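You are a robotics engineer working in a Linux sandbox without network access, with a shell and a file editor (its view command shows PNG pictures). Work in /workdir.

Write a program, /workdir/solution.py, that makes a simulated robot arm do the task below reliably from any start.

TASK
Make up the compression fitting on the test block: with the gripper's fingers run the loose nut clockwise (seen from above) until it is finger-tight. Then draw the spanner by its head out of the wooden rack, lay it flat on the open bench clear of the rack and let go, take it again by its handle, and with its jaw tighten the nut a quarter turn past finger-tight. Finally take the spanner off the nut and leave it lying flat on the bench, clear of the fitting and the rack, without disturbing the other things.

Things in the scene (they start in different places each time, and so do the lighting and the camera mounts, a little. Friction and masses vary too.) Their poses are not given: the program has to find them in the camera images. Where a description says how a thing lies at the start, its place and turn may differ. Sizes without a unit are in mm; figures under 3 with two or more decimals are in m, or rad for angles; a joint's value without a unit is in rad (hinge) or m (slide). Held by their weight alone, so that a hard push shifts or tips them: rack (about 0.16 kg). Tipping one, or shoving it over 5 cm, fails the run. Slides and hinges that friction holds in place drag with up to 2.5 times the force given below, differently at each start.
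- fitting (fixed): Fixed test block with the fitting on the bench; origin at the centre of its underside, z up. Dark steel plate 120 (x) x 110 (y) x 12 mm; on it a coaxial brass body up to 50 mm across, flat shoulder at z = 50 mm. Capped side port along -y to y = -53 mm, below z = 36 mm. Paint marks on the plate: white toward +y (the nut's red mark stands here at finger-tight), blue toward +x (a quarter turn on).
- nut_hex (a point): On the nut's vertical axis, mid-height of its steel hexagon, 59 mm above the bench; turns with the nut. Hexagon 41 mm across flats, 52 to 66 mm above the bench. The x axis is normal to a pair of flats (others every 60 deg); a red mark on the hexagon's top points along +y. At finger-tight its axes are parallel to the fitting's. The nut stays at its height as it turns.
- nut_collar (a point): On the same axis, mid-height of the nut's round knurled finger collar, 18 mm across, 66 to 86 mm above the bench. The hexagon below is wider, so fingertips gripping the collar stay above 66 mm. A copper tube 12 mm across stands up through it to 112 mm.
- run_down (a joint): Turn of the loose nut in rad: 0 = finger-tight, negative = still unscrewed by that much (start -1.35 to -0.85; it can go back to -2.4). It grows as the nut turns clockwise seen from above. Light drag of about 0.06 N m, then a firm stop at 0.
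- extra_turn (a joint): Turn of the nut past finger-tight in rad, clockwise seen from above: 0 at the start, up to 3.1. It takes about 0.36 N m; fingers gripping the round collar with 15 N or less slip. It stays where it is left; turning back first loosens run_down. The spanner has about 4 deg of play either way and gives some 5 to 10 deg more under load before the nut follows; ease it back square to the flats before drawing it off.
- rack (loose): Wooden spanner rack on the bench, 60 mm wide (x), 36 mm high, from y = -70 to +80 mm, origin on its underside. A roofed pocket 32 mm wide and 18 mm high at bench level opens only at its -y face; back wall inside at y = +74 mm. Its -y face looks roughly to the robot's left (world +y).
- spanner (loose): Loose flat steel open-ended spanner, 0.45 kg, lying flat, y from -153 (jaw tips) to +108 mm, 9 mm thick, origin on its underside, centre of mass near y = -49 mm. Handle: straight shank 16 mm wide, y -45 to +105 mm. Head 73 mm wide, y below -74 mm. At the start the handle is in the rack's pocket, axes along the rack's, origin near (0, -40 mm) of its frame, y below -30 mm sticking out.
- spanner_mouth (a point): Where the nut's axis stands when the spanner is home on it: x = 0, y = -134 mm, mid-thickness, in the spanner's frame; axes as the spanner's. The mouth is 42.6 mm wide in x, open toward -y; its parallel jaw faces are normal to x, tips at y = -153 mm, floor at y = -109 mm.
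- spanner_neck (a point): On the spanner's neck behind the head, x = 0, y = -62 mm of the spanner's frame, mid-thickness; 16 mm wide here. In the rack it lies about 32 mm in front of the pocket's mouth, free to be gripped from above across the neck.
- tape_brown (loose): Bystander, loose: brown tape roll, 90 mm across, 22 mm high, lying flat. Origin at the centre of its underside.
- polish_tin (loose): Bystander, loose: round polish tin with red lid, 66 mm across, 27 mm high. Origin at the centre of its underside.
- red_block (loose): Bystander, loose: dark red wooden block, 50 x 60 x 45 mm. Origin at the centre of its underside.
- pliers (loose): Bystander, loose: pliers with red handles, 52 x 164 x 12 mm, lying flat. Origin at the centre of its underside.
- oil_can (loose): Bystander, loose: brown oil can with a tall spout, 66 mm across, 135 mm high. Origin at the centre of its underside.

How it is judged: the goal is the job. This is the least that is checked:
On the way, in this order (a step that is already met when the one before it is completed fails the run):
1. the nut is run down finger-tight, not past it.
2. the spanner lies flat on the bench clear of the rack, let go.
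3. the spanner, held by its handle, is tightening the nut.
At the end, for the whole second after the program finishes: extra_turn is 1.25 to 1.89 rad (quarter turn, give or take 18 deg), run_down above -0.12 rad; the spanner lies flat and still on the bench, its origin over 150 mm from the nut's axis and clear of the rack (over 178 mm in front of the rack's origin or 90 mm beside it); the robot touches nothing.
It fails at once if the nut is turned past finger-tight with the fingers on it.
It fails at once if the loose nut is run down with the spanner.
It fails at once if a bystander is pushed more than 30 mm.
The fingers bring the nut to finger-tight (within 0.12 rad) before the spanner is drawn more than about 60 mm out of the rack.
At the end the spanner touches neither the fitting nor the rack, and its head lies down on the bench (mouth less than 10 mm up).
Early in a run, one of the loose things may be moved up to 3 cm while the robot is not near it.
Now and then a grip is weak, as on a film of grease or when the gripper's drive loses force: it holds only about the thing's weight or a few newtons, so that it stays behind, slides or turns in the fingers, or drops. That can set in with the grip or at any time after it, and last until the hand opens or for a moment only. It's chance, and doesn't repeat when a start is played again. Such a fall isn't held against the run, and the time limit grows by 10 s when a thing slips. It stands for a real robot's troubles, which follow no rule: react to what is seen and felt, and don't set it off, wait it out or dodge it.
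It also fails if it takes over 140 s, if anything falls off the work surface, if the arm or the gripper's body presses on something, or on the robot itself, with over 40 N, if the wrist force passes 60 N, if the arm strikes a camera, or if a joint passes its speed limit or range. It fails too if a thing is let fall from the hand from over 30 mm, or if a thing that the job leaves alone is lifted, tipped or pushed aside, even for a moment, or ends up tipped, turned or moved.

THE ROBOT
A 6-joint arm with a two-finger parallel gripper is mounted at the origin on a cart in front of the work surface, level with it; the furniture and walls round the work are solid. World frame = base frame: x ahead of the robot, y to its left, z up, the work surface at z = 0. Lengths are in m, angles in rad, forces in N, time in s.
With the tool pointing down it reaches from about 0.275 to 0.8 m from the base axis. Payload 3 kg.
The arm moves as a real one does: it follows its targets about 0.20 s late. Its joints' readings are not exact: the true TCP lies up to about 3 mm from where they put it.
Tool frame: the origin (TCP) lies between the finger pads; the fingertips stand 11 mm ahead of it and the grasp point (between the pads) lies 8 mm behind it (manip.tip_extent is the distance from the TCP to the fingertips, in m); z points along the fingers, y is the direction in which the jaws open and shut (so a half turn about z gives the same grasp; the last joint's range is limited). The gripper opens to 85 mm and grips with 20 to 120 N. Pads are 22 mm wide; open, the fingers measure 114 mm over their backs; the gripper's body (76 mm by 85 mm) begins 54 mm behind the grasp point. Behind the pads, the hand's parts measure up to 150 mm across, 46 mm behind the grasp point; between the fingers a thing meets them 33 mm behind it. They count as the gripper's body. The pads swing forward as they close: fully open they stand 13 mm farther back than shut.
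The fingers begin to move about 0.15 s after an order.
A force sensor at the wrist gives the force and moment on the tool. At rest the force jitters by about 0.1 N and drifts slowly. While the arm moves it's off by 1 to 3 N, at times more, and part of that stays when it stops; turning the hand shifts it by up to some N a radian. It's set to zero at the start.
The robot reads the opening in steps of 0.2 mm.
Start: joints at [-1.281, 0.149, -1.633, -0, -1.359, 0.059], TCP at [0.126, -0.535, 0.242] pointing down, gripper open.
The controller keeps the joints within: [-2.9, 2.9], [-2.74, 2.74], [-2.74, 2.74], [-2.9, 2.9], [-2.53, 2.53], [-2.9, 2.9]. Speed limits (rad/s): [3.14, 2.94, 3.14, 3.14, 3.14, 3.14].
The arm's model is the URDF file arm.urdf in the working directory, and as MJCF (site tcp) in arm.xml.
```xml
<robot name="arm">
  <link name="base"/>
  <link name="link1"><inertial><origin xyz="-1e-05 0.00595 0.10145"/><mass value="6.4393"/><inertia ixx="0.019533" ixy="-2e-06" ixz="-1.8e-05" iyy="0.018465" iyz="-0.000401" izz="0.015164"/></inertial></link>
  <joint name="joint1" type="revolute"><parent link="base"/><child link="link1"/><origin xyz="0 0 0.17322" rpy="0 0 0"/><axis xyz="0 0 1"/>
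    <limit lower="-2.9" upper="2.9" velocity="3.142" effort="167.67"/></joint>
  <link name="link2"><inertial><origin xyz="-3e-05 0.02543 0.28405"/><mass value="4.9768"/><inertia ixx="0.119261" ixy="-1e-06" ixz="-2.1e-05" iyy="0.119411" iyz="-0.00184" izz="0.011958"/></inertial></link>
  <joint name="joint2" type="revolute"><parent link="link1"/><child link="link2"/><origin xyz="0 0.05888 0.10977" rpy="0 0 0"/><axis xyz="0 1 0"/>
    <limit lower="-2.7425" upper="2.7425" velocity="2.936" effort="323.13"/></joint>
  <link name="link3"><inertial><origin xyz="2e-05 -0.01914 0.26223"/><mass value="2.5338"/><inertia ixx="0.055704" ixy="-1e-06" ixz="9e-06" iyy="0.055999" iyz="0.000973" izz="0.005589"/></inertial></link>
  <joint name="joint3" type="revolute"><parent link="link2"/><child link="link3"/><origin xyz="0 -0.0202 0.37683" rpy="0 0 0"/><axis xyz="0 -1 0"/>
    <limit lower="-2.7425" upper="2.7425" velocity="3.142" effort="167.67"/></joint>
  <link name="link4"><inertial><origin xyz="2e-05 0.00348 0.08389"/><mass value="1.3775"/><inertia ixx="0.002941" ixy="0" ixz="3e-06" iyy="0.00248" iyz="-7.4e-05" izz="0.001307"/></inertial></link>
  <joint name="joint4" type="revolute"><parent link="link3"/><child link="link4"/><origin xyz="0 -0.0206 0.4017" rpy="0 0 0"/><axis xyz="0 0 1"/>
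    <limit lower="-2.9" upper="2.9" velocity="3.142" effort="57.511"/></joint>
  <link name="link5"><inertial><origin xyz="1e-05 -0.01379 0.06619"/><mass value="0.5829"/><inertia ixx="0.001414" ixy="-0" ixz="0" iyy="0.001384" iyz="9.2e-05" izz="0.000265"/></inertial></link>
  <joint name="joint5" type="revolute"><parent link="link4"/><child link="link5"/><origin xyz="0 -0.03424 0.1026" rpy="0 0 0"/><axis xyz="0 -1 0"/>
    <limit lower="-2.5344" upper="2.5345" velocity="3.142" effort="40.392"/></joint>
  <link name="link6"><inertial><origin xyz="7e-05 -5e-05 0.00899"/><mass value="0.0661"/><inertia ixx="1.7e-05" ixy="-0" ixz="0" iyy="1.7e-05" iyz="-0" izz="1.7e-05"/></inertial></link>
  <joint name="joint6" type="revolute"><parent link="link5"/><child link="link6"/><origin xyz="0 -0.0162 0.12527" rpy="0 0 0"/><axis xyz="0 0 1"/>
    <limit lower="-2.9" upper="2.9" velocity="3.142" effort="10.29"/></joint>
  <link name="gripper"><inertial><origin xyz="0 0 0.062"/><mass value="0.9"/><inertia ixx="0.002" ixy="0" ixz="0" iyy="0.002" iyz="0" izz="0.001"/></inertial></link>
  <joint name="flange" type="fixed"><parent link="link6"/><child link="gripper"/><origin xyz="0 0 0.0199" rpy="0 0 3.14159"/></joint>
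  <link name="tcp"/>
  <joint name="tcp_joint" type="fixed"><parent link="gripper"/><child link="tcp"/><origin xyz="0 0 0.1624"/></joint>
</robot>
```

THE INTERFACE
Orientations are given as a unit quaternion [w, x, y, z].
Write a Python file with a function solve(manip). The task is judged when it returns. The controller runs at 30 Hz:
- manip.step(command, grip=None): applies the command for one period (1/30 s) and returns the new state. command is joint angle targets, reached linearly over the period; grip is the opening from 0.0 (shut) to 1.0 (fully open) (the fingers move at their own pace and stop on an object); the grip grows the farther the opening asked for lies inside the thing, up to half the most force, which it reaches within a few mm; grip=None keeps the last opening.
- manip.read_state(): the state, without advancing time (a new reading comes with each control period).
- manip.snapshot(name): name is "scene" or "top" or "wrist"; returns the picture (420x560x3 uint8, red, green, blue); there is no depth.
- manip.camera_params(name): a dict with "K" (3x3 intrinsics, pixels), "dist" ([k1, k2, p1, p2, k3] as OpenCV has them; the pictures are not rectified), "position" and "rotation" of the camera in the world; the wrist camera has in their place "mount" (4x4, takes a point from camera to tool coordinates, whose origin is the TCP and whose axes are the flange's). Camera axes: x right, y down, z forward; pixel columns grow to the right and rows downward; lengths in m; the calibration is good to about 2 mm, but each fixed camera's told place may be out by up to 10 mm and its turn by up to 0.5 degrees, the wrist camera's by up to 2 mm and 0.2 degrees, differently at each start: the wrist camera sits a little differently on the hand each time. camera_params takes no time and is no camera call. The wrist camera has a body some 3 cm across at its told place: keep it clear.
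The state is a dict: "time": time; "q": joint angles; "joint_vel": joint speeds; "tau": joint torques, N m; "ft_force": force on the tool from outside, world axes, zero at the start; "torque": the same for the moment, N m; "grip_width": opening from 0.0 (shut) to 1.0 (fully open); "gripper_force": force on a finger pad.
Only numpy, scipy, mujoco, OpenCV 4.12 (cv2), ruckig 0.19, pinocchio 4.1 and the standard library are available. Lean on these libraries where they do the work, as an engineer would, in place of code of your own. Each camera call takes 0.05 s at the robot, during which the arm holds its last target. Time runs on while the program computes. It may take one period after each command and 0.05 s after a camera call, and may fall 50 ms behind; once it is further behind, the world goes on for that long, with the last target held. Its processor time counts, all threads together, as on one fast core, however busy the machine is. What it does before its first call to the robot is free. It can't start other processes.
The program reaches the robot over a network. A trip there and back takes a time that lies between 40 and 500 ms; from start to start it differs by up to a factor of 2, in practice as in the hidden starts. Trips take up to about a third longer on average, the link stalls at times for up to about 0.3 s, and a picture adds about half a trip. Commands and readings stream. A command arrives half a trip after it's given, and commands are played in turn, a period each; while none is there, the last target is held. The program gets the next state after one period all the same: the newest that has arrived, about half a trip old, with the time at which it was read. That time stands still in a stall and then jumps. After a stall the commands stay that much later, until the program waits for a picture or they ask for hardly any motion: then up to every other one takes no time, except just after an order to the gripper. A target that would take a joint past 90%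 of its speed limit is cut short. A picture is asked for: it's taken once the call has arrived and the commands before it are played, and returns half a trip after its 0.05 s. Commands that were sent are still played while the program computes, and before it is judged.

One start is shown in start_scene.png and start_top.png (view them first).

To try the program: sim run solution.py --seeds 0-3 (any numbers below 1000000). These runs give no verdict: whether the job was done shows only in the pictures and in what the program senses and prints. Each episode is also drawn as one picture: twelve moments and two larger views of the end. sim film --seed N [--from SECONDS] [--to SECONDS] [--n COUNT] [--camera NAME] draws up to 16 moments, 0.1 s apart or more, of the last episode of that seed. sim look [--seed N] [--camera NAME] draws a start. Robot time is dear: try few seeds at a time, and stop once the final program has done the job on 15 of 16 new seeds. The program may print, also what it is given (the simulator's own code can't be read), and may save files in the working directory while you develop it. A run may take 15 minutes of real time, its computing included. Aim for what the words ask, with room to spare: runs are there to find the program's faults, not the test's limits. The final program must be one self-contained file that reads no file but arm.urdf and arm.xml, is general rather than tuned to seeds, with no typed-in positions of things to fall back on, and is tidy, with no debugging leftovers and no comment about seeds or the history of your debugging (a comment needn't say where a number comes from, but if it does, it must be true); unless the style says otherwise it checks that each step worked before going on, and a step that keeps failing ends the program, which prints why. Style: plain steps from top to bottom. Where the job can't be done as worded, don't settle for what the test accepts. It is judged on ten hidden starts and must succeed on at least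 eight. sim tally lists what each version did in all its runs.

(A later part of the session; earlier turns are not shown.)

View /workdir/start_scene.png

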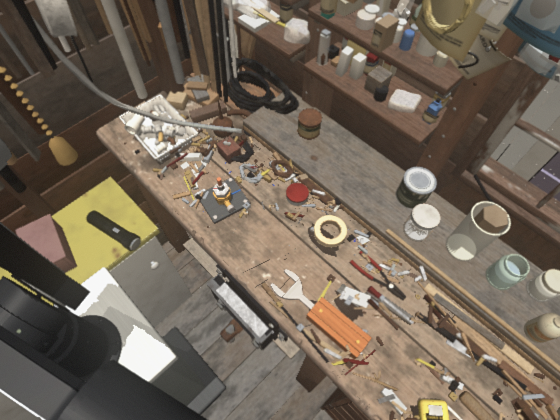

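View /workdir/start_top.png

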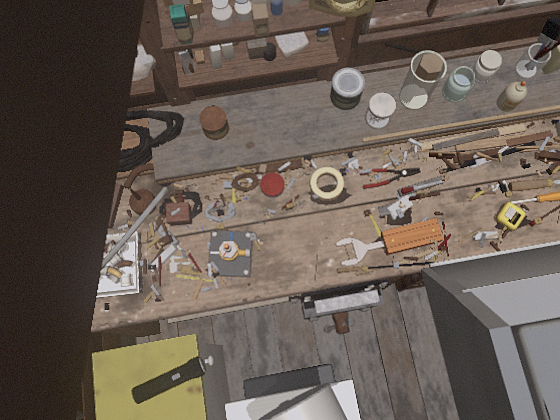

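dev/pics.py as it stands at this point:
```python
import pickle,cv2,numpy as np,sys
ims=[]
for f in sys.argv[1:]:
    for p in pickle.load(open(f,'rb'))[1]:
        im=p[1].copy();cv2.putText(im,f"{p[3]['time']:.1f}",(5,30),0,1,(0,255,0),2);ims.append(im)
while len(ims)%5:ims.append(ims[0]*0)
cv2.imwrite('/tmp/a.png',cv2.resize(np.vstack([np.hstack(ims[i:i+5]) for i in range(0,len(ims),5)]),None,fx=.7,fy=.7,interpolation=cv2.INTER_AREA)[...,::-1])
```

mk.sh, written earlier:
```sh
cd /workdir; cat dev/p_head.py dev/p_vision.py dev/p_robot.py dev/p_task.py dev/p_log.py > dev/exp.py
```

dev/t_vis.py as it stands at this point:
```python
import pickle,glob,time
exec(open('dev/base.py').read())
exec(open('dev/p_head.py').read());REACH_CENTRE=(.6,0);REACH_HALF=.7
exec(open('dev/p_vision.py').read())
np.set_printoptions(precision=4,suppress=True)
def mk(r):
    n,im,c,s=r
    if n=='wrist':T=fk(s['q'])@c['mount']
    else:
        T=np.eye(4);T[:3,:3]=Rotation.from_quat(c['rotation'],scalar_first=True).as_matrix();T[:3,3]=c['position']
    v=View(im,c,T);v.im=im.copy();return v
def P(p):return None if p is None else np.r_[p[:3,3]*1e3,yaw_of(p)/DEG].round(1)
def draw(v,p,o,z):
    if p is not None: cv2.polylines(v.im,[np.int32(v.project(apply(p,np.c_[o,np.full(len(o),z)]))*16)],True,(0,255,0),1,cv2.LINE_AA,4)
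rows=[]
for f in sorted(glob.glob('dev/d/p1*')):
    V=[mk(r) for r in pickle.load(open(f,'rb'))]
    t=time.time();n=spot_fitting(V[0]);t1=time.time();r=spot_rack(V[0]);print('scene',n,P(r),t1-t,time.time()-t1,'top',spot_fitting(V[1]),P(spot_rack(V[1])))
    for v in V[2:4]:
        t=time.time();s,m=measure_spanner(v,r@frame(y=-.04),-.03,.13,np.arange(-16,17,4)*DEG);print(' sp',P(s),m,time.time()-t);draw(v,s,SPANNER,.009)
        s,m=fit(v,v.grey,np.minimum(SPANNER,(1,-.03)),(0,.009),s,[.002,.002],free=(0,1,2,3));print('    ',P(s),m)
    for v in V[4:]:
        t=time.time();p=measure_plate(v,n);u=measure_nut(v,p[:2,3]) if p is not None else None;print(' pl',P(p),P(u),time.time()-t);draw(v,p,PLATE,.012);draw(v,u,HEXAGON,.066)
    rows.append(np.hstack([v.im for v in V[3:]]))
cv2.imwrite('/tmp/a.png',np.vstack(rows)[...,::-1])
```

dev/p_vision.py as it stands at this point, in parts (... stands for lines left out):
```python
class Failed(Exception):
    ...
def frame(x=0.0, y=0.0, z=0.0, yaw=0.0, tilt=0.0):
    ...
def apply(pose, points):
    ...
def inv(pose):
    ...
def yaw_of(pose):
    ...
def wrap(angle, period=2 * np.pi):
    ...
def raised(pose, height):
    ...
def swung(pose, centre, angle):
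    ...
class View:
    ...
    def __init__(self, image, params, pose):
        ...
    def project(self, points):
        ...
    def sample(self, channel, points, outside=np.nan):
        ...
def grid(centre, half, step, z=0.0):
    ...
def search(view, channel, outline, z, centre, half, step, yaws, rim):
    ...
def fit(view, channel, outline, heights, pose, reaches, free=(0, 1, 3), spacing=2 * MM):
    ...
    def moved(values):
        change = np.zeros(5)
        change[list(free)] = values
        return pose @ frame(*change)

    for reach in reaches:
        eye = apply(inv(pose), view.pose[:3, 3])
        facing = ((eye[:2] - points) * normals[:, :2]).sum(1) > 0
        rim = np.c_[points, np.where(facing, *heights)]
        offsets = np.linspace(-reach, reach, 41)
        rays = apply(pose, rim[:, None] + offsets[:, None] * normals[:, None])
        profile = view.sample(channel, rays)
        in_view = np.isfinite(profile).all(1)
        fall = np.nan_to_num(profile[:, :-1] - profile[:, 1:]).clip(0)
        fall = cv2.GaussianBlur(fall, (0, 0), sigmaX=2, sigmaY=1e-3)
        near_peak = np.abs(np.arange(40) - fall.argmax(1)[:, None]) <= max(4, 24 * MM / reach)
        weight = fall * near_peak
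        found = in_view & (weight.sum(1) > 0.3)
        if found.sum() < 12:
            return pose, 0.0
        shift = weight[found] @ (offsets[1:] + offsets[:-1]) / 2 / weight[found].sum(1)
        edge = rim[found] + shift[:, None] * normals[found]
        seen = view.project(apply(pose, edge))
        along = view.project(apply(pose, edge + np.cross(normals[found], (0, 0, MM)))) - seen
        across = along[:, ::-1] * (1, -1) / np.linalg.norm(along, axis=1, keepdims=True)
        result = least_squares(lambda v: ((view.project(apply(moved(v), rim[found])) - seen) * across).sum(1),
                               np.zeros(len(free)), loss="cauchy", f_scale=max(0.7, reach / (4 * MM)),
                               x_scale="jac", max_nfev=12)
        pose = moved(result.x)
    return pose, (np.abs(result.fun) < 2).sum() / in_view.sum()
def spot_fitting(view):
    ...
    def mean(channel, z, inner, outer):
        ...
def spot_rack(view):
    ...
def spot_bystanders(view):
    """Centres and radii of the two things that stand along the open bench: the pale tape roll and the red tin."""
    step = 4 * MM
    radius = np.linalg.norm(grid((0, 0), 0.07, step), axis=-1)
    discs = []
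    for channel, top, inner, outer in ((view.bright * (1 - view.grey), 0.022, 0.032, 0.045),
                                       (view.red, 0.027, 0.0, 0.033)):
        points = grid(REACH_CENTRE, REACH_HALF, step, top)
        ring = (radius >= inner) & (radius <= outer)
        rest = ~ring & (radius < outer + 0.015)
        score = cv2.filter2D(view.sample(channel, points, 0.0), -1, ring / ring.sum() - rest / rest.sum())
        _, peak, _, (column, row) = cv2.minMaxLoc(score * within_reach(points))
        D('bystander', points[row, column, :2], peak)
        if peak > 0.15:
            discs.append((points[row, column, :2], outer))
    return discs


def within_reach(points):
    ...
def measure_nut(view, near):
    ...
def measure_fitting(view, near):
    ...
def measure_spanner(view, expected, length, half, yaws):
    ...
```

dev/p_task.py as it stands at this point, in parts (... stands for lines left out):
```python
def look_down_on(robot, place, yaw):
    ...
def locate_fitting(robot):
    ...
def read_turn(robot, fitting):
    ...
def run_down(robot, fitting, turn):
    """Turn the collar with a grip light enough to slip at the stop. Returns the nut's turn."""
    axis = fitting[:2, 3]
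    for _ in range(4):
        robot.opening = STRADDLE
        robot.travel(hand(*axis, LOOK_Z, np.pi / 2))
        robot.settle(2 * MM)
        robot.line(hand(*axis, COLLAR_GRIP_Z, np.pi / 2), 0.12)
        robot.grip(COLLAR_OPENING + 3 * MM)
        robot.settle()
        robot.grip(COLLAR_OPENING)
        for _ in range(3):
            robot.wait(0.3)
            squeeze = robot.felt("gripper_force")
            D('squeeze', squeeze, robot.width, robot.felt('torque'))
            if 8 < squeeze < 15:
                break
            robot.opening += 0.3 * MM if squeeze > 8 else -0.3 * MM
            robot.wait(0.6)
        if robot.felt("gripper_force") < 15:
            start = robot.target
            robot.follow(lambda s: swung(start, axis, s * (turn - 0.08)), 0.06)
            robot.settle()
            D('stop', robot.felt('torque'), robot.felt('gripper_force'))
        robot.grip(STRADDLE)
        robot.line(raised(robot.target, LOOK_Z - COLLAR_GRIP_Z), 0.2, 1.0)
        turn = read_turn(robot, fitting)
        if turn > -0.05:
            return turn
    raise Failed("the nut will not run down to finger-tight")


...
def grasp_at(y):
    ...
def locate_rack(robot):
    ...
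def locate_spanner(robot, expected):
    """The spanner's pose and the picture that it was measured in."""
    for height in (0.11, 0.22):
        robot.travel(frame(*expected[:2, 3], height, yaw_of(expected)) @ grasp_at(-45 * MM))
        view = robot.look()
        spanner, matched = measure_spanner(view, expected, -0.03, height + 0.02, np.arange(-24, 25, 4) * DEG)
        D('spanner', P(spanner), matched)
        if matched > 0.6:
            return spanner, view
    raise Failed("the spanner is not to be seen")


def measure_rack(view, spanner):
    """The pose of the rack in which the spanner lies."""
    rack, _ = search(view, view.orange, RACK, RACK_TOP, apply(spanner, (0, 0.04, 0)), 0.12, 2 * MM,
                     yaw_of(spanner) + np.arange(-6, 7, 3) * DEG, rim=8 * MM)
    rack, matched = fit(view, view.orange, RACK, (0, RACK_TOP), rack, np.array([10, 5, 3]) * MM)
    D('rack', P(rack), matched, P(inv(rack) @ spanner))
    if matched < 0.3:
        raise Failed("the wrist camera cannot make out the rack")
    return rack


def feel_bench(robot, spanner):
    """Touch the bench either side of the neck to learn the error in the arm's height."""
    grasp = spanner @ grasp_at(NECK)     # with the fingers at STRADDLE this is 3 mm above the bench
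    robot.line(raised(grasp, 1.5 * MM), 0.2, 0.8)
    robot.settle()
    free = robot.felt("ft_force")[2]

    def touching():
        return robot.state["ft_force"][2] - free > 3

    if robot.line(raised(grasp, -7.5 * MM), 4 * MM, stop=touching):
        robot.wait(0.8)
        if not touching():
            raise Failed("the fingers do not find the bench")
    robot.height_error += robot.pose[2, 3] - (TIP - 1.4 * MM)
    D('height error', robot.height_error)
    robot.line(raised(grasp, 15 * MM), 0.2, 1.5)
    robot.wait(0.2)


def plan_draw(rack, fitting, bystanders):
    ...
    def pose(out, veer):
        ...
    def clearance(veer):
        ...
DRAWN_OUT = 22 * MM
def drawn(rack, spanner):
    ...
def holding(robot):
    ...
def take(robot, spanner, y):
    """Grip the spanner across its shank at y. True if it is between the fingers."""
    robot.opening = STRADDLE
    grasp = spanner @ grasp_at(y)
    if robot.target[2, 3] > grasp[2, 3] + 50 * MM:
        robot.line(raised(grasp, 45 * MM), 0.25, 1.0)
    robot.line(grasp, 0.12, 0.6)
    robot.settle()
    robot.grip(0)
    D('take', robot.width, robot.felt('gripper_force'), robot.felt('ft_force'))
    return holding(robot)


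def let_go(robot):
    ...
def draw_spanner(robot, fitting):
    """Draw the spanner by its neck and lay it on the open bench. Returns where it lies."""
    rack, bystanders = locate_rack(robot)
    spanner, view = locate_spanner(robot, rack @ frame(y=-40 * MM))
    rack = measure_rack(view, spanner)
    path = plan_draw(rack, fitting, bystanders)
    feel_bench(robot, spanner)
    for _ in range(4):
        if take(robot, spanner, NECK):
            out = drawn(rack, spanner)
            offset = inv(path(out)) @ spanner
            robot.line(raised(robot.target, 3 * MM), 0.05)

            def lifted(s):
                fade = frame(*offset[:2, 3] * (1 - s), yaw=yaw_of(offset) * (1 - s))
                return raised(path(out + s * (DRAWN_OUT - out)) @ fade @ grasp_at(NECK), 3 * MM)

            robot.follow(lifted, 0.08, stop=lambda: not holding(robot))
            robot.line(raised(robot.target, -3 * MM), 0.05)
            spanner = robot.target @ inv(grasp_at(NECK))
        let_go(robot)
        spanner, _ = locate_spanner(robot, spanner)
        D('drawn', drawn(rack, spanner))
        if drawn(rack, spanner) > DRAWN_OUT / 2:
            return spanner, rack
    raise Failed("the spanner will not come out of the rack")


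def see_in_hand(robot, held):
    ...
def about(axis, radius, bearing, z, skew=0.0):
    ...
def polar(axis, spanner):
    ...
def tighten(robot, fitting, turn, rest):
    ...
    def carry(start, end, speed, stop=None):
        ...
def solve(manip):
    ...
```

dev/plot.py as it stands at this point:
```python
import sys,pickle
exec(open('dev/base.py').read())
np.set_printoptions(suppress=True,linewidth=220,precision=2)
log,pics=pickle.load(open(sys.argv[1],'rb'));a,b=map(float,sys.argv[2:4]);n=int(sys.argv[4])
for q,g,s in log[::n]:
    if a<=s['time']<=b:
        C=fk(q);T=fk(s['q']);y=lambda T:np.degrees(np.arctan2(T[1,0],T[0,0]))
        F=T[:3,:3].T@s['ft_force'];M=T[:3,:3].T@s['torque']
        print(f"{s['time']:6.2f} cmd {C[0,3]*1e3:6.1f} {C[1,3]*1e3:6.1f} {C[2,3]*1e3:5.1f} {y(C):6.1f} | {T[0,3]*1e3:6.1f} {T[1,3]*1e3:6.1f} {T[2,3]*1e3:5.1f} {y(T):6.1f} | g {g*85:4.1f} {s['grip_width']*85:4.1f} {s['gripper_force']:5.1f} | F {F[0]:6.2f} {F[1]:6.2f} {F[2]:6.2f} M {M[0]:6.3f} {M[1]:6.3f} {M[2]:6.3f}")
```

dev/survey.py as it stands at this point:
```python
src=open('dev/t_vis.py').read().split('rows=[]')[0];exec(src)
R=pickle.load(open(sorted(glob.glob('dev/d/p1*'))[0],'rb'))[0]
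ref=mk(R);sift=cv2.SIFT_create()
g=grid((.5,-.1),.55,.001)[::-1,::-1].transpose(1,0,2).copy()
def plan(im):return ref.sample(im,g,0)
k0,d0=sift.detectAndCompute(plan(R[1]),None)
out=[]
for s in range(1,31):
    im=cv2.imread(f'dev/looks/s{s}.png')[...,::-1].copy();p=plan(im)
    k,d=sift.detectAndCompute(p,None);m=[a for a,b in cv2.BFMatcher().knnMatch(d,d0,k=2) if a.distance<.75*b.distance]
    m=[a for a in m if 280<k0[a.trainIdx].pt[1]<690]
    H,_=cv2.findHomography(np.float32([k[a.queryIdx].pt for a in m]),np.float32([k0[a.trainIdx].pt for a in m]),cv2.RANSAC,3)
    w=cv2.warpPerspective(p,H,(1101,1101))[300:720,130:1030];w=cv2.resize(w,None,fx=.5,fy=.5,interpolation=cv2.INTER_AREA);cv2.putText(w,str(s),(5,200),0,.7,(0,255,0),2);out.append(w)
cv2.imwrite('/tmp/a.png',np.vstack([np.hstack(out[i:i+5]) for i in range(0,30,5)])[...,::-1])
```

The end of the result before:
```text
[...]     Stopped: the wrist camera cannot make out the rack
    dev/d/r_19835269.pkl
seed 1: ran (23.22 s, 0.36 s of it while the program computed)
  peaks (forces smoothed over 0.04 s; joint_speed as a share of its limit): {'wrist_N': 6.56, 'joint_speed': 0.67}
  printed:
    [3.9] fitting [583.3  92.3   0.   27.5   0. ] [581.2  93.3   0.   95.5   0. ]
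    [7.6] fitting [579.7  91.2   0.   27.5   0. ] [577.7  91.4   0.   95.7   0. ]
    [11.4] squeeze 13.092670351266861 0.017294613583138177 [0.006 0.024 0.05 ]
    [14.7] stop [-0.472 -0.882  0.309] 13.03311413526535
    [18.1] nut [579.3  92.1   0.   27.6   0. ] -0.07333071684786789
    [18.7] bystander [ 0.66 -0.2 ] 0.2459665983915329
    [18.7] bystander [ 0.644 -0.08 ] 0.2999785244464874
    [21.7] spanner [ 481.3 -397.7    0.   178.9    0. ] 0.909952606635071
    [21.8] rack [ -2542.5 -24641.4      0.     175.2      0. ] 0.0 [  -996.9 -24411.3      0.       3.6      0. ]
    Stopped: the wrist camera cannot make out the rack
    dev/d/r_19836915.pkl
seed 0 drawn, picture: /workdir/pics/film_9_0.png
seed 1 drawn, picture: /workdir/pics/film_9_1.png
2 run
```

```bash
cd /workdir; python dev/pics.py dev/d/r_19835269.pkl dev/d/r_19836915.pkl; python dev/plot.py dev/d/r_19835269.pkl 9 15 4
```

View /tmp/a.png

```text
  9.00 cmd  533.4  -13.8 108.9   90.0 |  533.4  -14.0 135.0   90.0 | g 34.0 34.0   0.0 | F  -6.34  -2.03  -0.03 M  0.069 -0.216 -0.066
  9.12 cmd  533.4  -13.8  93.4   90.0 |  533.3  -13.9 134.6   90.0 | g 34.0 34.0   0.0 | F  -6.48  -2.09  -0.07 M  0.075 -0.215 -0.067
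  9.24 cmd  533.4  -13.8  83.8   90.0 |  533.1  -13.9 132.7   90.0 | g 34.0 34.0   0.0 | F  -6.20  -2.44  -0.20 M  0.095 -0.218 -0.059
  9.37 cmd  533.4  -13.8  82.0   90.0 |  536.6  -13.7 126.5   90.0 | g 34.0 34.0   0.0 | F  -6.11  -1.44  -0.68 M  0.038 -0.207 -0.062
  9.48 cmd  533.4  -13.8  82.0   90.0 |  535.2  -13.7 114.4   90.0 | g 20.0 34.0   0.0 | F  -6.25  -2.11  -0.53 M  0.063 -0.207 -0.064
  9.60 cmd  533.4  -13.8  82.0   90.0 |  534.1  -13.8 101.5   90.0 | g 20.0 34.0   0.0 | F  -6.59  -1.31  -0.75 M  0.066 -0.218 -0.061
  9.80 cmd  533.4  -13.8  82.0   90.0 |  533.2  -13.8  86.0   90.0 | g 20.0 34.0   0.0 | F  -6.08  -1.96   0.16 M  0.071 -0.209 -0.065
  9.92 cmd  533.4  -13.8  82.0   90.0 |  533.3  -13.8  83.4   90.0 | g 20.0 31.5   0.0 | F  -6.09  -1.99   0.00 M  0.073 -0.209 -0.060
 10.07 cmd  533.4  -13.8  82.0   90.0 |  533.6  -13.8  82.7   90.0 | g 20.0 20.0   0.0 | F  -6.28  -2.02  -0.24 M  0.072 -0.212 -0.062
 10.19 cmd  533.4  -13.8  82.0   90.0 |  533.6  -13.8  82.4   90.0 | g 20.0 20.0   0.0 | F  -6.02  -1.87  -0.34 M  0.072 -0.208 -0.065
 10.32 cmd  533.4  -13.8  82.0   90.0 |  533.5  -13.8  82.2   90.0 | g 17.0 20.0   0.0 | F  -6.36  -2.01  -0.20 M  0.075 -0.216 -0.060
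 10.47 cmd  533.4  -13.8  82.0   90.0 |  533.4  -13.8  82.1   90.0 | g 17.0 20.0   0.0 | F  -6.10  -1.83  -0.33 M  0.069 -0.216 -0.059
 10.60 cmd  533.4  -13.8  82.0   90.0 |  533.4  -13.8  82.0   90.0 | g 17.0 20.0   0.0 | F  -6.15  -1.79  -0.39 M  0.070 -0.210 -0.060
 10.72 cmd  533.4  -13.8  82.0   90.0 |  533.4  -13.8  82.0   90.0 | g 17.0 18.6   0.0 | F  -6.19  -1.93  -0.25 M  0.071 -0.207 -0.066
 10.84 cmd  533.4  -13.8  82.0   90.0 |  533.4  -13.8  82.0   90.0 | g 17.0 17.3  13.1 | F  -6.10  -3.19  -2.95 M  0.318 -0.194 -0.057
 10.99 cmd  533.4  -13.8  82.0   90.0 |  533.4  -13.8  82.0   90.0 | g 17.0 17.3  13.1 | F  -5.99  -3.35  -2.89 M  0.316 -0.205 -0.068
 11.13 cmd  533.4  -13.8  82.0   90.0 |  533.4  -13.8  82.0   90.0 | g 17.0 17.3  13.1 | F  -6.29  -3.17  -2.88 M  0.323 -0.197 -0.058
 11.25 cmd  533.4  -13.8  82.0   89.9 |  533.4  -13.8  82.0   90.0 | g 17.0 17.3  13.1 | F  -6.16  -3.24  -2.93 M  0.317 -0.196 -0.061
 11.35 cmd  533.4  -13.8  82.0   87.3 |  533.4  -13.8  82.0   90.0 | g 17.0 17.3  13.1 | F  -6.10  -3.26  -2.93 M  0.322 -0.199 -0.068
 11.53 cmd  533.4  -13.8  82.0   82.8 |  533.4  -13.8  82.0   90.0 | g 17.0 17.3  13.1 | F  -6.17  -3.27  -2.99 M  0.326 -0.197 -0.058
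 11.64 cmd  533.4  -13.8  82.0   78.2 |  533.4  -13.8  82.0   90.0 | g 17.0 17.3  13.1 | F  -6.25  -3.38  -3.22 M  0.327 -0.195 -0.072
 11.78 cmd  533.4  -13.8  82.0   73.6 |  533.4  -13.8  82.0   89.0 | g 17.0 17.3  13.1 | F  -6.32  -3.06  -3.05 M  0.309 -0.207 -0.169
 11.93 cmd  533.4  -13.8  82.0   69.0 |  533.4  -13.8  82.0   85.7 | g 17.0 17.3  13.1 | F  -6.53  -2.45  -2.97 M  0.261 -0.221 -0.166
 12.07 cmd  533.4  -13.8  82.0   64.4 |  533.4  -13.8  82.0   81.3 | g 17.0 17.3  13.1 | F  -6.42  -1.97  -2.56 M  0.198 -0.243 -0.165
 12.20 cmd  533.4  -13.8  82.0   59.8 |  533.4  -13.8  82.0   76.9 | g 17.0 17.3  13.1 | F  -6.57  -1.49  -2.96 M  0.141 -0.243 -0.166
 12.30 cmd  533.4  -13.8  82.0   55.2 |  533.4  -13.8  82.0   73.6 | g 17.0 17.3  13.1 | F  -6.25  -1.47  -2.33 M  0.094 -0.246 -0.163
 12.45 cmd  533.4  -13.8  82.0   50.7 |  533.4  -13.8  82.0   69.2 | g 17.0 17.3  13.1 | F  -6.43  -1.12  -2.70 M  0.028 -0.240 -0.166
 12.58 cmd  533.4  -13.8  82.0   46.1 |  533.4  -13.8  82.0   65.0 | g 17.0 17.3  13.1 | F  -6.02  -0.18  -2.24 M -0.047 -0.238 -0.158
 12.73 cmd  533.4  -13.8  82.0   41.5 |  533.4  -13.8  82.0   60.0 | g 17.0 17.3  13.1 | F  -6.39   0.35  -2.37 M -0.108 -0.227 -0.164
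 12.86 cmd  533.4  -13.8  82.0   36.9 |  533.4  -13.8  82.0   55.8 | g 17.0 17.3  13.0 | F  -6.17   0.85  -2.01 M -0.167 -0.219 -0.161
 13.00 cmd  533.4  -13.8  82.0   33.0 |  533.5  -13.8  82.0   50.9 | g 17.0 17.3  13.0 | F  -5.92   1.85  -2.11 M -0.237 -0.190 -0.155
 13.12 cmd  533.4  -13.8  82.0   32.2 |  533.5  -13.8  82.0   46.6 | g 17.0 17.3  13.0 | F  -5.64   1.94  -2.33 M -0.302 -0.163 -0.153
 13.25 cmd  533.4  -13.8  82.0   32.2 |  533.5  -13.8  82.1   42.3 | g 17.0 17.3  13.0 | F  -5.22   2.44  -1.82 M -0.361 -0.136 -0.153
 13.39 cmd  533.4  -13.8  82.0   32.2 |  533.5  -13.8  82.0   37.8 | g 17.0 17.3  13.1 | F  -6.56   1.84  -2.58 M -0.168 -0.433 -0.159
 13.52 cmd  533.4  -13.8  82.0   32.2 |  533.6  -13.8  82.0   34.7 | g 17.0 17.3  13.0 | F  -3.48   1.67  -1.44 M -0.257  0.151 -0.288
 13.62 cmd  533.4  -13.8  82.0   32.2 |  533.7  -13.8  82.0   33.3 | g 17.0 17.3  13.1 | F  -5.02   0.55  -1.66 M  0.048 -0.144 -0.298
 13.71 cmd  533.4  -13.8  82.0   32.2 |  533.7  -13.8  82.0   32.7 | g 17.0 17.3  13.1 | F  -5.34   0.82  -1.80 M  0.026 -0.194 -0.302
 13.86 cmd  533.4  -13.8  82.0   32.2 |  533.7  -13.8  82.0   32.3 | g 34.0 17.3  13.1 | F  -5.41   0.77  -1.64 M  0.016 -0.175 -0.301
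 14.03 cmd  533.4  -13.8  82.0   32.2 |  533.7  -13.8  82.0   32.2 | g 34.0 17.3  13.1 | F  -5.48   0.68  -1.78 M  0.010 -0.235 -0.298
 14.18 cmd  533.4  -13.8  82.0   32.2 |  533.7  -13.8  82.0   32.2 | g 34.0 17.3  13.1 | F  -5.44   0.82  -1.73 M  0.012 -0.238 -0.304
 14.32 cmd  533.4  -13.8  82.0   32.2 |  533.7  -13.8  82.0   32.2 | g 34.0 17.3  13.1 | F  -5.51   0.69  -1.78 M  0.011 -0.239 -0.302
 14.44 cmd  533.4  -13.8  82.0   32.2 |  533.7  -13.8  82.0   32.1 | g 34.0 30.4   0.0 | F  -5.07   0.97  -0.31 M -0.032 -0.176 -0.048
 14.60 cmd  533.4  -13.8  82.0   32.2 |  533.7  -13.8  82.0   32.1 | g 34.0 34.0   0.0 | F  -5.09   0.89  -0.25 M -0.033 -0.177 -0.042
 14.73 cmd  533.4  -13.8  83.3   32.2 |  533.7  -13.8  82.0   32.1 | g 34.0 34.0   0.0 | F  -5.13   1.04  -0.21 M -0.029 -0.177 -0.048
 14.83 cmd  533.4  -13.8  97.0   32.2 |  533.7  -13.8  82.0   32.1 | g 34.0 34.0   0.0 | F  -5.33   0.96  -0.15 M -0.029 -0.181 -0.047
 15.00 cmd  533.4  -13.8 119.7   32.2 |  533.7  -13.8  82.0   32.1 | g 34.0 34.0   0.0 | F  -5.26   1.00  -0.12 M -0.030 -0.183 -0.047
```

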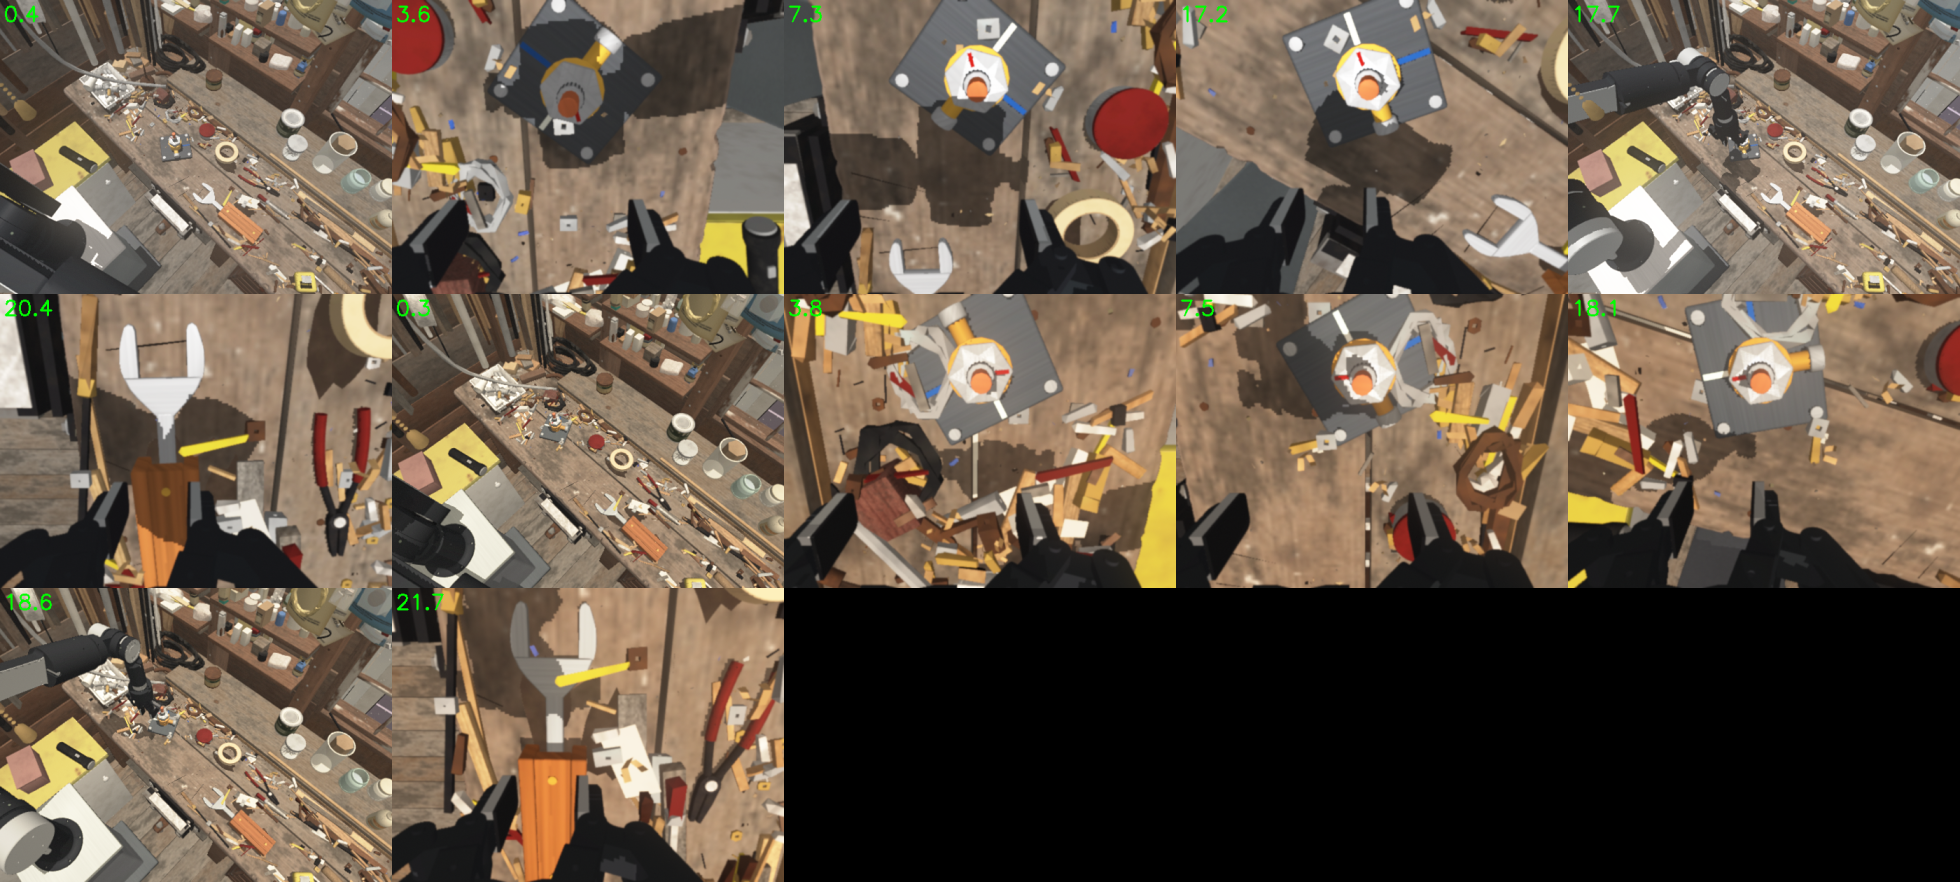

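```bash
cd /workdir; python - <<'E'
s=open('dev/p_vision.py').read()
s=s.replace('''        result = least_squares(lambda v: ((view.project(apply(moved(v), rim[found])) - seen) * across).sum(1),
                               np.zeros(len(free)), loss="cauchy", f_scale=max(0.7, reach / (4 * MM)),
                               x_scale="jac", max_nfev=12)
        pose = moved(result.x)
    return pose, (np.abs(result.fun) < 2).sum() / in_view.sum()''','''
        def misses(values):
            return ((view.project(apply(moved(values), rim[found])) - seen) * across).sum(1)

        limit = np.array([0.02, 0.02, 0.02, 0.2, 0.2])[list(free)]
        result = least_squares(misses, np.zeros(len(free)), bounds=(-limit, limit), x_scale=limit, loss="cauchy",
                               f_scale=max(0.7, reach / (4 * MM)), max_nfev=15)
        pose = moved(result.x)
    return pose, (np.abs(result.fun) < 2).sum() / in_view.sum()''')
s=s.replace("((view.bright * (1 - view.grey), 0.022, 0.032, 0.045),","((view.bright, 0.022, 0.032, 0.045),")
s=s.replace("if peak > 0.15:\n            discs","if peak > 0.12:\n            discs")
open('dev/p_vision.py','w').write(s)
s=open('dev/p_task.py').read()
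s=s.replace('''    rack, _ = search(view, view.orange, RACK, RACK_TOP, apply(spanner, (0, 0.04, 0)), 0.12, 2 * MM,
                     yaw_of(spanner) + np.arange(-6, 7, 3) * DEG, rim=8 * MM)
    rack, matched = fit(view, view.orange, RACK, (0, RACK_TOP), rack, np.array([10, 5, 3]) * MM)''','''    front = np.minimum(RACK, (1, 0.0))
    rack, _ = search(view, view.orange, front, RACK_TOP / 2, apply(spanner, (0, 0, 0)), 0.08, 2 * MM,
                     yaw_of(spanner) + np.arange(-6, 7, 3) * DEG, rim=8 * MM)
    rack, matched = fit(view, view.orange, RACK, (0, RACK_TOP), rack, np.array([14, 8, 4]) * MM)''')
s=s.replace('''    spanner, view = locate_spanner(robot, rack @ frame(y=-40 * MM))
''','''    robot.opening = FULL_OPENING
    spanner, view = locate_spanner(robot, rack @ frame(y=-40 * MM))
''').replace("@ grasp_at(-45 * MM))","@ grasp_at(-35 * MM))").replace("for height in (0.11, 0.22):","for height in (0.12, 0.24):")
s=s.replace('''    grasp = spanner @ grasp_at(NECK)     #''','''    robot.opening = STRADDLE
    robot.line(raised(spanner @ grasp_at(NECK), 45 * MM), 0.25, 1.0)
    grasp = spanner @ grasp_at(NECK)     #''')
open('dev/p_task.py','w').write(s)
E
cat > dev/lib.py <<'E'
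import pickle,glob,time
exec(open('dev/base.py').read())
for f in ('head','vision','robot','task'):exec(open(f'dev/p_{f}.py').read())
np.set_printoptions(precision=3,suppress=True,linewidth=200)
D=print
def mk(r):
    n,im,c,s=r
    if n=='wrist':T=fk(s['q'])@c['mount']
    else:
        T=np.eye(4);T[:3,:3]=Rotation.from_quat(c['rotation'],scalar_first=True).as_matrix();T[:3,3]=c['position']
    v=View(im,c,T);v.im=im.copy();return v
def P(p):return None if p is None else np.r_[p[:3,3]*1e3,yaw_of(p)/DEG,np.arcsin(p[2,1])/DEG].round(1)
def draw(v,p,o,z):
    if p is not None: cv2.polylines(v.im,[np.int32(v.project(apply(p,np.c_[o,np.full(len(o),z)]))*16)],True,(0,255,0),1,cv2.LINE_AA,4)
E
cat > dev/t2.py <<'E'
exec(open('dev/lib.py').read())
fs=sorted(glob.glob('dev/d/p1*'))
for f in fs:
    V=[mk(r) for r in pickle.load(open(f,'rb'))];r=spot_rack(V[0])
    for v in V[2:4]:
        s,m=measure_spanner(v,r@frame(y=-.04),-.03,.13,np.arange(-16,17,4)*DEG);measure_rack(v,s)
R=pickle.load(open(fs[0],'rb'))[0];D=lambda *a:print(*a[1:],end=' ')
for s in range(1,31):
    v=mk(('scene',cv2.imread(f'dev/looks/s{s}.png')[...,::-1].copy(),R[2],R[3]));spot_bystanders(v);print(s,spot_fitting(v),P(spot_rack(v)))
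E
python dev/t2.py
```

```text
rack [ 478.8 -440.4    0.   178.7    0. ] 0.8238095238095238 [  0.2 -41.8   0.    0.2   0. ]
rack [ 478.5 -442.1    0.   178.4    0. ] 0.7758620689655172 [  0.3 -43.9   0.    0.5   0. ]
rack [ 487.8 -418.7    0.   174.4    0. ] 0.7095238095238096 [ -0.9 -36.3   0.   -0.9   0. ]
rack [ 487.6 -421.     0.   174.3    0. ] 0.656934306569343 [ -0.6 -38.5   0.   -0.9   0. ]
rack [ 474.4 -412.6    0.   175.6    0. ] 0.8 [  1.5 -41.1   0.    0.3   0. ]
rack [ 474.2 -414.7    0.   175.5    0. ] 0.8111888111888111 [  1.3 -43.3   0.    0.4   0. ]
rack [ 474.9 -385.5    0.  -177.8    0. ] 0.7904761904761904 [  0.4 -35.2   0.   -0.8   0. ]
rack [ 475.3 -393.7    0.  -177.9    0. ] 0.8787878787878788 [  0.5 -43.3   0.   -0.8   0. ]
[ 0.66 -0.2 ] 0.3614826202392578 [ 0.644 -0.08 ] 0.3002690374851227 1 [0.584 0.092] [ 488. -439.    0.  180.    0.]
[ 0.664 -0.18 ] 0.3971405029296875 [ 0.692 -0.036] 0.3213340938091278 2 [0.588 0.092] [ 518.9 -385.1    0.   170.     0. ]
[ 0.672 -0.196] 0.34722253680229187 [ 0.692 -0.064] 0.3042231798171997 3 [0.548 0.06 ] [ 482.9 -403.1    0.   170.     0. ]
[ 0.684 -0.128] 0.3069097399711609 [ 0.668 -0.024] 0.27863970398902893 4 [0.596 0.1  ] [ 506. -421.    0.  180.    0.]
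[ 0.66  -0.196] 0.35283181071281433 [ 0.656 -0.064] 0.32953929901123047 5 [0.524 0.004] [ 494. -385.    0.  180.    0.]
[ 0.66  -0.172] 0.35343748331069946 [ 0.672 -0.024] 0.2820475101470947 6 [0.548 0.1  ] None
[ 0.668 -0.18 ] 0.36132094264030457 [ 0.68  -0.028] 0.2721591591835022 7 [0.508 0.072] [ 493.1 -307.1    0.  -170.     0. ]
[ 0.636 -0.168] 0.34417641162872314 [ 0.668 -0.032] 0.26239144802093506 8 [0.56  0.056] [ 506. -487.    0.  180.    0.]
[ 0.692 -0.196] 0.3794555068016052 [ 0.676 -0.068] 0.32497406005859375 9 [0.596 0.028] [ 505.1 -343.1    0.  -170.     0. ]
[ 0.644 -0.16 ] 0.3364303410053253 [ 0.668 -0.048] 0.23581631481647491 10 [0.592 0.076] [ 512. -493.    0.  180.    0.]
[ 0.676 -0.264] 0.30112630128860474 [ 0.696 -0.04 ] 0.2996700704097748 11 [0.544 0.012] [ 500.9 -403.1    0.   170.     0. ]
[ 0.656 -0.18 ] 0.4229055345058441 [ 0.688 -0.076] 0.2348400205373764 12 [0.568 0.016] [ 506.9 -433.1    0.   170.     0. ]
[ 0.696 -0.14 ] 0.32738208770751953 [0.696 0.   ] 0.3272111117839813 13 [0.624 0.132] [ 518.9 -271.1    0.   170.     0. ]
[ 0.664 -0.22 ] 0.282924622297287 [ 0.66 -0.1 ] 0.22436678409576416 14 [ 0.548 -0.012] [ 488. -337.    0.  180.    0.]
[ 0.692 -0.224] 0.3355649411678314 [ 0.688 -0.048] 0.3278746008872986 15 [0.62  0.116] [ 518. -415.    0.  180.    0.]
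[ 0.668 -0.12 ] 0.36460399627685547 [ 0.704 -0.028] 0.3193131685256958 16 [0.62  0.084] [ 494. -361.    0.  180.    0.]
[ 0.68  -0.196] 0.3582488000392914 [ 0.66  -0.072] 0.3053567409515381 17 [0.572 0.096] [ 512. -421.    0.  180.    0.]
[ 0.68 -0.2 ] 0.3046479821205139 [ 0.672 -0.088] 0.24611347913742065 18 [0.62  0.028] [ 494. -373.    0.  180.    0.]
[ 0.664 -0.2  ] 0.34544897079467773 [ 0.688 -0.048] 0.31560400128364563 19 [0.56  0.072] [ 494. -295.    0.  180.    0.]
[ 0.66 -0.24] 0.29054877161979675 [ 0.644 -0.04 ] 0.3054656684398651 20 [0.56  0.128] [ 523.1 -493.1    0.  -170.     0. ]
[ 0.652 -0.172] 0.36858853697776794 [ 0.684 -0.048] 0.3186459541320801 21 [ 0.568 -0.008] [ 500.9 -385.1    0.   170.     0. ]
[ 0.676 -0.212] 0.3090512752532959 [ 0.672 -0.088] 0.24520441889762878 22 [0.608 0.024] [ 511.1 -379.1    0.  -170.     0. ]
[ 0.672 -0.172] 0.3444177806377411 [ 0.712 -0.072] 0.25604283809661865 23 [0.572 0.044] [ 500.9 -349.1    0.   170.     0. ]
[ 0.62  -0.176] 0.43254056572914124 [ 0.664 -0.076] 0.3093753457069397 24 [0.572 0.036] [ 500. -391.    0.  180.    0.]
[ 0.632 -0.212] 0.38692861795425415 [ 0.656 -0.096] 0.30334556102752686 25 [0.552 0.004] [ 470. -403.    0.  180.    0.]
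[ 0.656 -0.176] 0.41134142875671387 [ 0.688 -0.028] 0.325228750705719 26 [ 0.556 -0.032] [ 518. -391.    0.  180.    0.]
[ 0.688 -0.172] 0.3344409763813019 [ 0.668 -0.068] 0.314584881067276 27 [0.604 0.068] [ 500.9 -337.1    0.   170.     0. ]
[ 0.676 -0.16 ] 0.32364219427108765 [ 0.652 -0.052] 0.2470279335975647 28 [0.516 0.08 ] [ 517.1 -457.1    0.  -170.     0. ]
[ 0.664 -0.14 ] 0.32009953260421753 [ 0.68 -0.02] 0.30780938267707825 29 [0.568 0.032] [ 512. -343.    0.  180.    0.]
[ 0.672 -0.156] 0.37255367636680603 [ 0.692 -0.044] 0.30952197313308716 30 [0.584 0.06 ] [ 518. -283.    0.  180.    0.]
```

```bash
cd /workdir; cat > dev/t3.py <<'E'
exec(open('dev/lib.py').read())
R=pickle.load(open(sorted(glob.glob('dev/d/p1*'))[0],'rb'))[0]
for s in range(1,31):
    v=mk(('scene',cv2.imread(f'dev/looks/s{s}.png')[...,::-1].copy(),R[2],R[3]))
    o=[]
    for ch in (v.orange,np.clip((v.warm-.2)/.12,0,1)):
        p,c=search(v,ch,RACK,.018,REACH_CENTRE,REACH_HALF,.006,np.arange(130,231,10)*DEG,.018);o+=[P(p)[:2],round(c,2)]
    print(s,*o,np.median(v.sample(v.warm,grid(p[:2,3],.015,.003,.03))),np.median(v.sample(v.warm,grid((.48,-.14),.04,.003,0))),np.median(v.sample(v.bright,grid((.48,-.14),.04,.003,0))))
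E
python dev/t3.py; sh dev/mk.sh; sim run dev/exp.py --seeds 0-1
```

```text
1 [ 488. -439.] 0.86 [ 488. -439.] 0.84 0.40246257 0.17023318 0.57607234
2 [ 518.9 -385.1] 0.69 [ 518.9 -385.1] 0.86 0.37285796 0.14191782 0.58129084
3 [ 482.9 -403.1] 0.62 [ 482.9 -403.1] 0.86 0.35820174 0.13000914 0.56449145
4 [ 506. -421.] 0.48 [ 506. -421.] 0.82 0.34502557 0.15098912 0.65146554
5 [ 494. -385.] 0.66 [ 494. -385.] 0.84 0.35941935 0.16455272 0.6922041
6 [660.3  22.7] 0.33 [ 494. -499.] 0.71 0.30560857 0.13277924 0.6798956
7 [ 493.1 -307.1] 0.62 [ 493.1 -307.1] 0.89 0.3596581 0.1286735 0.6850286
8 [ 506. -487.] 0.57 [ 506. -487.] 0.85 0.3488317 0.18027508 0.684952
9 [ 505.1 -343.1] 0.6 [ 505.1 -343.1] 0.86 0.34997782 0.13295841 0.66018176
10 [ 512. -493.] 0.66 [ 512. -493.] 0.8 0.36615652 0.15971401 0.583004
11 [ 500.9 -403.1] 0.72 [ 500.9 -403.1] 0.83 0.3776124 0.14131364 0.5173918
12 [ 506.9 -433.1] 0.69 [ 506.9 -433.1] 0.88 0.370158 0.1293344 0.54557806
13 [ 518.9 -271.1] 0.72 [ 518.9 -271.1] 0.87 0.3722672 0.12360755 0.5410999
14 [ 488. -337.] 0.53 [ 488. -337.] 0.83 0.34542495 0.13849488 0.5610805
15 [ 518. -415.] 0.63 [ 518. -409.] 0.86 0.35582548 0.13948292 0.6417714
16 [ 494. -361.] 0.6 [ 494. -355.] 0.8 0.35994178 0.14794284 0.61711603
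17 [ 512. -421.] 0.77 [ 512. -421.] 0.83 0.3882356 0.18119141 0.6253741
18 [ 494. -373.] 0.62 [ 494. -373.] 0.86 0.35921484 0.15461956 0.615837
19 [ 494. -295.] 0.77 [ 494. -295.] 0.83 0.38848108 0.13656336 0.5486928
20 [ 523.1 -493.1] 0.66 [ 523.1 -493.1] 0.84 0.36429274 0.13458759 0.5306271
21 [ 500.9 -385.1] 0.45 [ 500.9 -385.1] 0.81 0.3362622 0.13111949 0.65437096
22 [ 511.1 -379.1] 0.59 [ 511.1 -379.1] 0.83 0.35755995 0.15259941 0.6313624
23 [ 500.9 -349.1] 0.72 [ 500.9 -349.1] 0.83 0.37887582 0.1622133 0.5798254
24 [ 500. -391.] 0.41 [ 506. -391.] 0.79 0.32754743 0.13152333 0.6959278
25 [ 470. -403.] 0.68 [ 470. -403.] 0.8 0.37692887 0.15394926 0.5405944
26 [ 518. -391.] 0.59 [ 518. -391.] 0.86 0.35683462 0.12310057 0.5993732
27 [ 500.9 -337.1] 0.65 [ 500.9 -337.1] 0.85 0.37071887 0.14052731 0.6231439
28 [ 517.1 -457.1] 0.54 [ 517.1 -457.1] 0.85 0.35104477 0.12060649 0.5730494
29 [ 512. -343.] 0.68 [ 512. -343.] 0.85 0.37103462 0.15180436 0.59438324
30 [ 518. -283.] 0.59 [ 518. -283.] 0.86 0.3524342 0.11748961 0.5754085
seed 0: ran (71.73 s, 0.41 s of it while the program computed)
  peaks (forces smoothed over 0.04 s; joint_speed as a share of its limit): {'wrist_N': 22.5, 'joint_speed': 0.68}
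  printed:
    [3.7] fitting [532.4 -12.6   0.  -38.7   0. ] [533.2 -12.7   0.   14.8   0. ]
    [7.4] fitting [532.1 -14.7   0.  -38.    0. ] [533.6 -15.    0.   15.    0. ]
    [11.2] squeeze 13.108396857976913 0.017294613583138177 [-0.198  0.322  0.063]
    [13.8] stop [-0.109  0.205  0.306] 13.070019453763962
    [17.2] nut [533.3 -13.8   0.  -37.7   0. ] -0.6254938865129488
    [17.8] bystander [ 0.652 -0.176] 0.31806129217147827
    [17.8] bystander [ 0.672 -0.056] 0.24764299392700195
    [20.4] spanner [ 472.8 -349.4    0.  -178.7    0. ] 0.976303317535545
    [20.4] rack [ 474.9 -393.9    0.  -177.9    0. ] 0.861271676300578 [  0.5 -44.5   0.   -0.8   0. ]
    [20.4] veer 8.0 0.01910058272402223
    [24.4] height error -7.606776465646399e-05
    [26.9] take 0.013871721311475411 53.83853495121002 [-6.231 -3.55  10.858]
    [36.0] spanner [ 450.1 -195.5    0.  -169.7    0. ] 0.9289099526066351
    [36.0] drawn 0.02224940636007866
    [39.8] take 0.015493091334894614 12.163203209638596 [-0.982 -6.025 -0.872]
    [40.4] in hand [-0.5  0.2 -0.2  0.1  0. ] 0.9210526315789473 [-0.953 -6.036 -0.855] [-0.195 -0.009  0.042]
    [44.4] in hand [ 10.1  -0.7 -19.4  -6.7   0. ] 0.06521739130434782 [-0.719 -6.377  0.212] [-0.21   0.029  0.061]
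    [48.2] in hand [ 1.1  0.1 11.7 -1.6 -0. ] 0.1992619926199262 [-0.246 -6.516 -0.097] [-0.22   0.013  0.059]
    [53.6] in hand [ 2.7 -0.1 -0.5 -1.4 -0. ] 0.2545454545454545 [-3.938 -2.82   0.269] [-0.089  0.136  0.04 ]
    [56.1] in hand [ 20.1  -1.9   5.1 -10.2  -0. ] 0.23076923076923078 [-3.909 -3.292  0.177] [-0.11   0.133  0.043]
    [63.0] in hand [  1.9  -0.1 -50.2   0.5   0. ] 0.6452702702702703 [-0.936 -6.252  0.213] [-0.217  0.04   0.061]
    [68.1] spanner [ 447.4 -195.6    0.  -169.7    0. ] 0.9289099526066351
    [70.2] nut [533.5 -13.7   0.  -37.8   0. ] -0.5394046997960176
    dev/d/r_19971357.pkl
seed 1: stopped at 64.38 s: the force at the wrist passed 60 N (64.38 s, 0.33 s of it while the program computed)
  peaks (forces smoothed over 0.04 s; joint_speed as a share of its limit): {'wrist_N': 65.45, 'joint_speed': 0.67}
  printed:
    [3.9] fitting [583.3  92.3   0.   27.5   0. ] [581.2  93.3   0.   95.5   0. ]
    [7.6] fitting [579.7  91.2   0.   27.5   0. ] [577.7  91.4   0.   95.7   0. ]
    [11.4] squeeze 13.092548221349716 0.017294613583138177 [0.003 0.023 0.05 ]
    [14.7] stop [-0.47  -0.882  0.31 ] 13.03292128443718
    [18.1] nut [579.2  92.1   0.   27.6   0. ] -0.07557927725703761
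    [18.6] bystander [ 0.66 -0.2 ] 0.3617885410785675
    [18.6] bystander [ 0.644 -0.08 ] 0.2988385260105133
    [21.7] spanner [ 481.4 -397.7    0.   178.9    0. ] 0.9142857142857143
    [21.8] rack [ 480.5 -448.2    0.   178.6    0. ] 0.7653631284916201 [  0.4 -50.5   0.    0.3   0. ]
    [21.8] veer 0.0 0.08020516931223402
    [25.6] height error -6.301877825723619e-05
    [28.4] take 0.013691569086651055 60.81351041793823 [-0.989  6.92  13.53 ]
    [37.1] spanner [ 487.7 -250.     0.   178.7    0. ] 0.9620853080568721
    [37.1] drawn 0.020307864813025697
    [40.1] take 0.013691569086651055 60.67029118537903 [-2.608  5.239 18.505]
    [40.6] in hand [-0.7 -0.1 -2.1  0.3 -0. ] 0.803030303030303 [-2.624  5.216 18.495] [0.264 0.123 0.058]
    [45.0] in hand [ 0.  0. -0. -0.  0.] 0.0 [-0.971  3.81   0.287] [0.024 0.004 0.06 ]
    [48.3] in hand [ -7.3  -0.7 -17.5   4.7   0. ] 0.11524163568773234 [-0.929  3.978  0.299] [ 0.028 -0.002  0.057]
    [53.8] in hand [19.5 -2.8 -6.9 -9.3 -0. ] 0.14559386973180077 [0.702 1.065 0.302] [ 0.003 -0.011  0.018]
    [56.2] in hand [-2.4 -0.5 -8.   0.4  0. ] 0.11320754716981132 [0.828 1.554 0.288] [ 0.002 -0.005  0.032]
    [63.0] in hand [  0.8   3.2 -55.2  -0.4   0. ] 0.5135135135135135 [-2.021  3.779  0.05 ] [0.02  0.009 0.052]
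    dev/d/r_19975330.pkl
seed 0 drawn, picture: /workdir/pics/film_11_0.png
seed 1 drawn, picture: /workdir/pics/film_11_1.png
2 run
```

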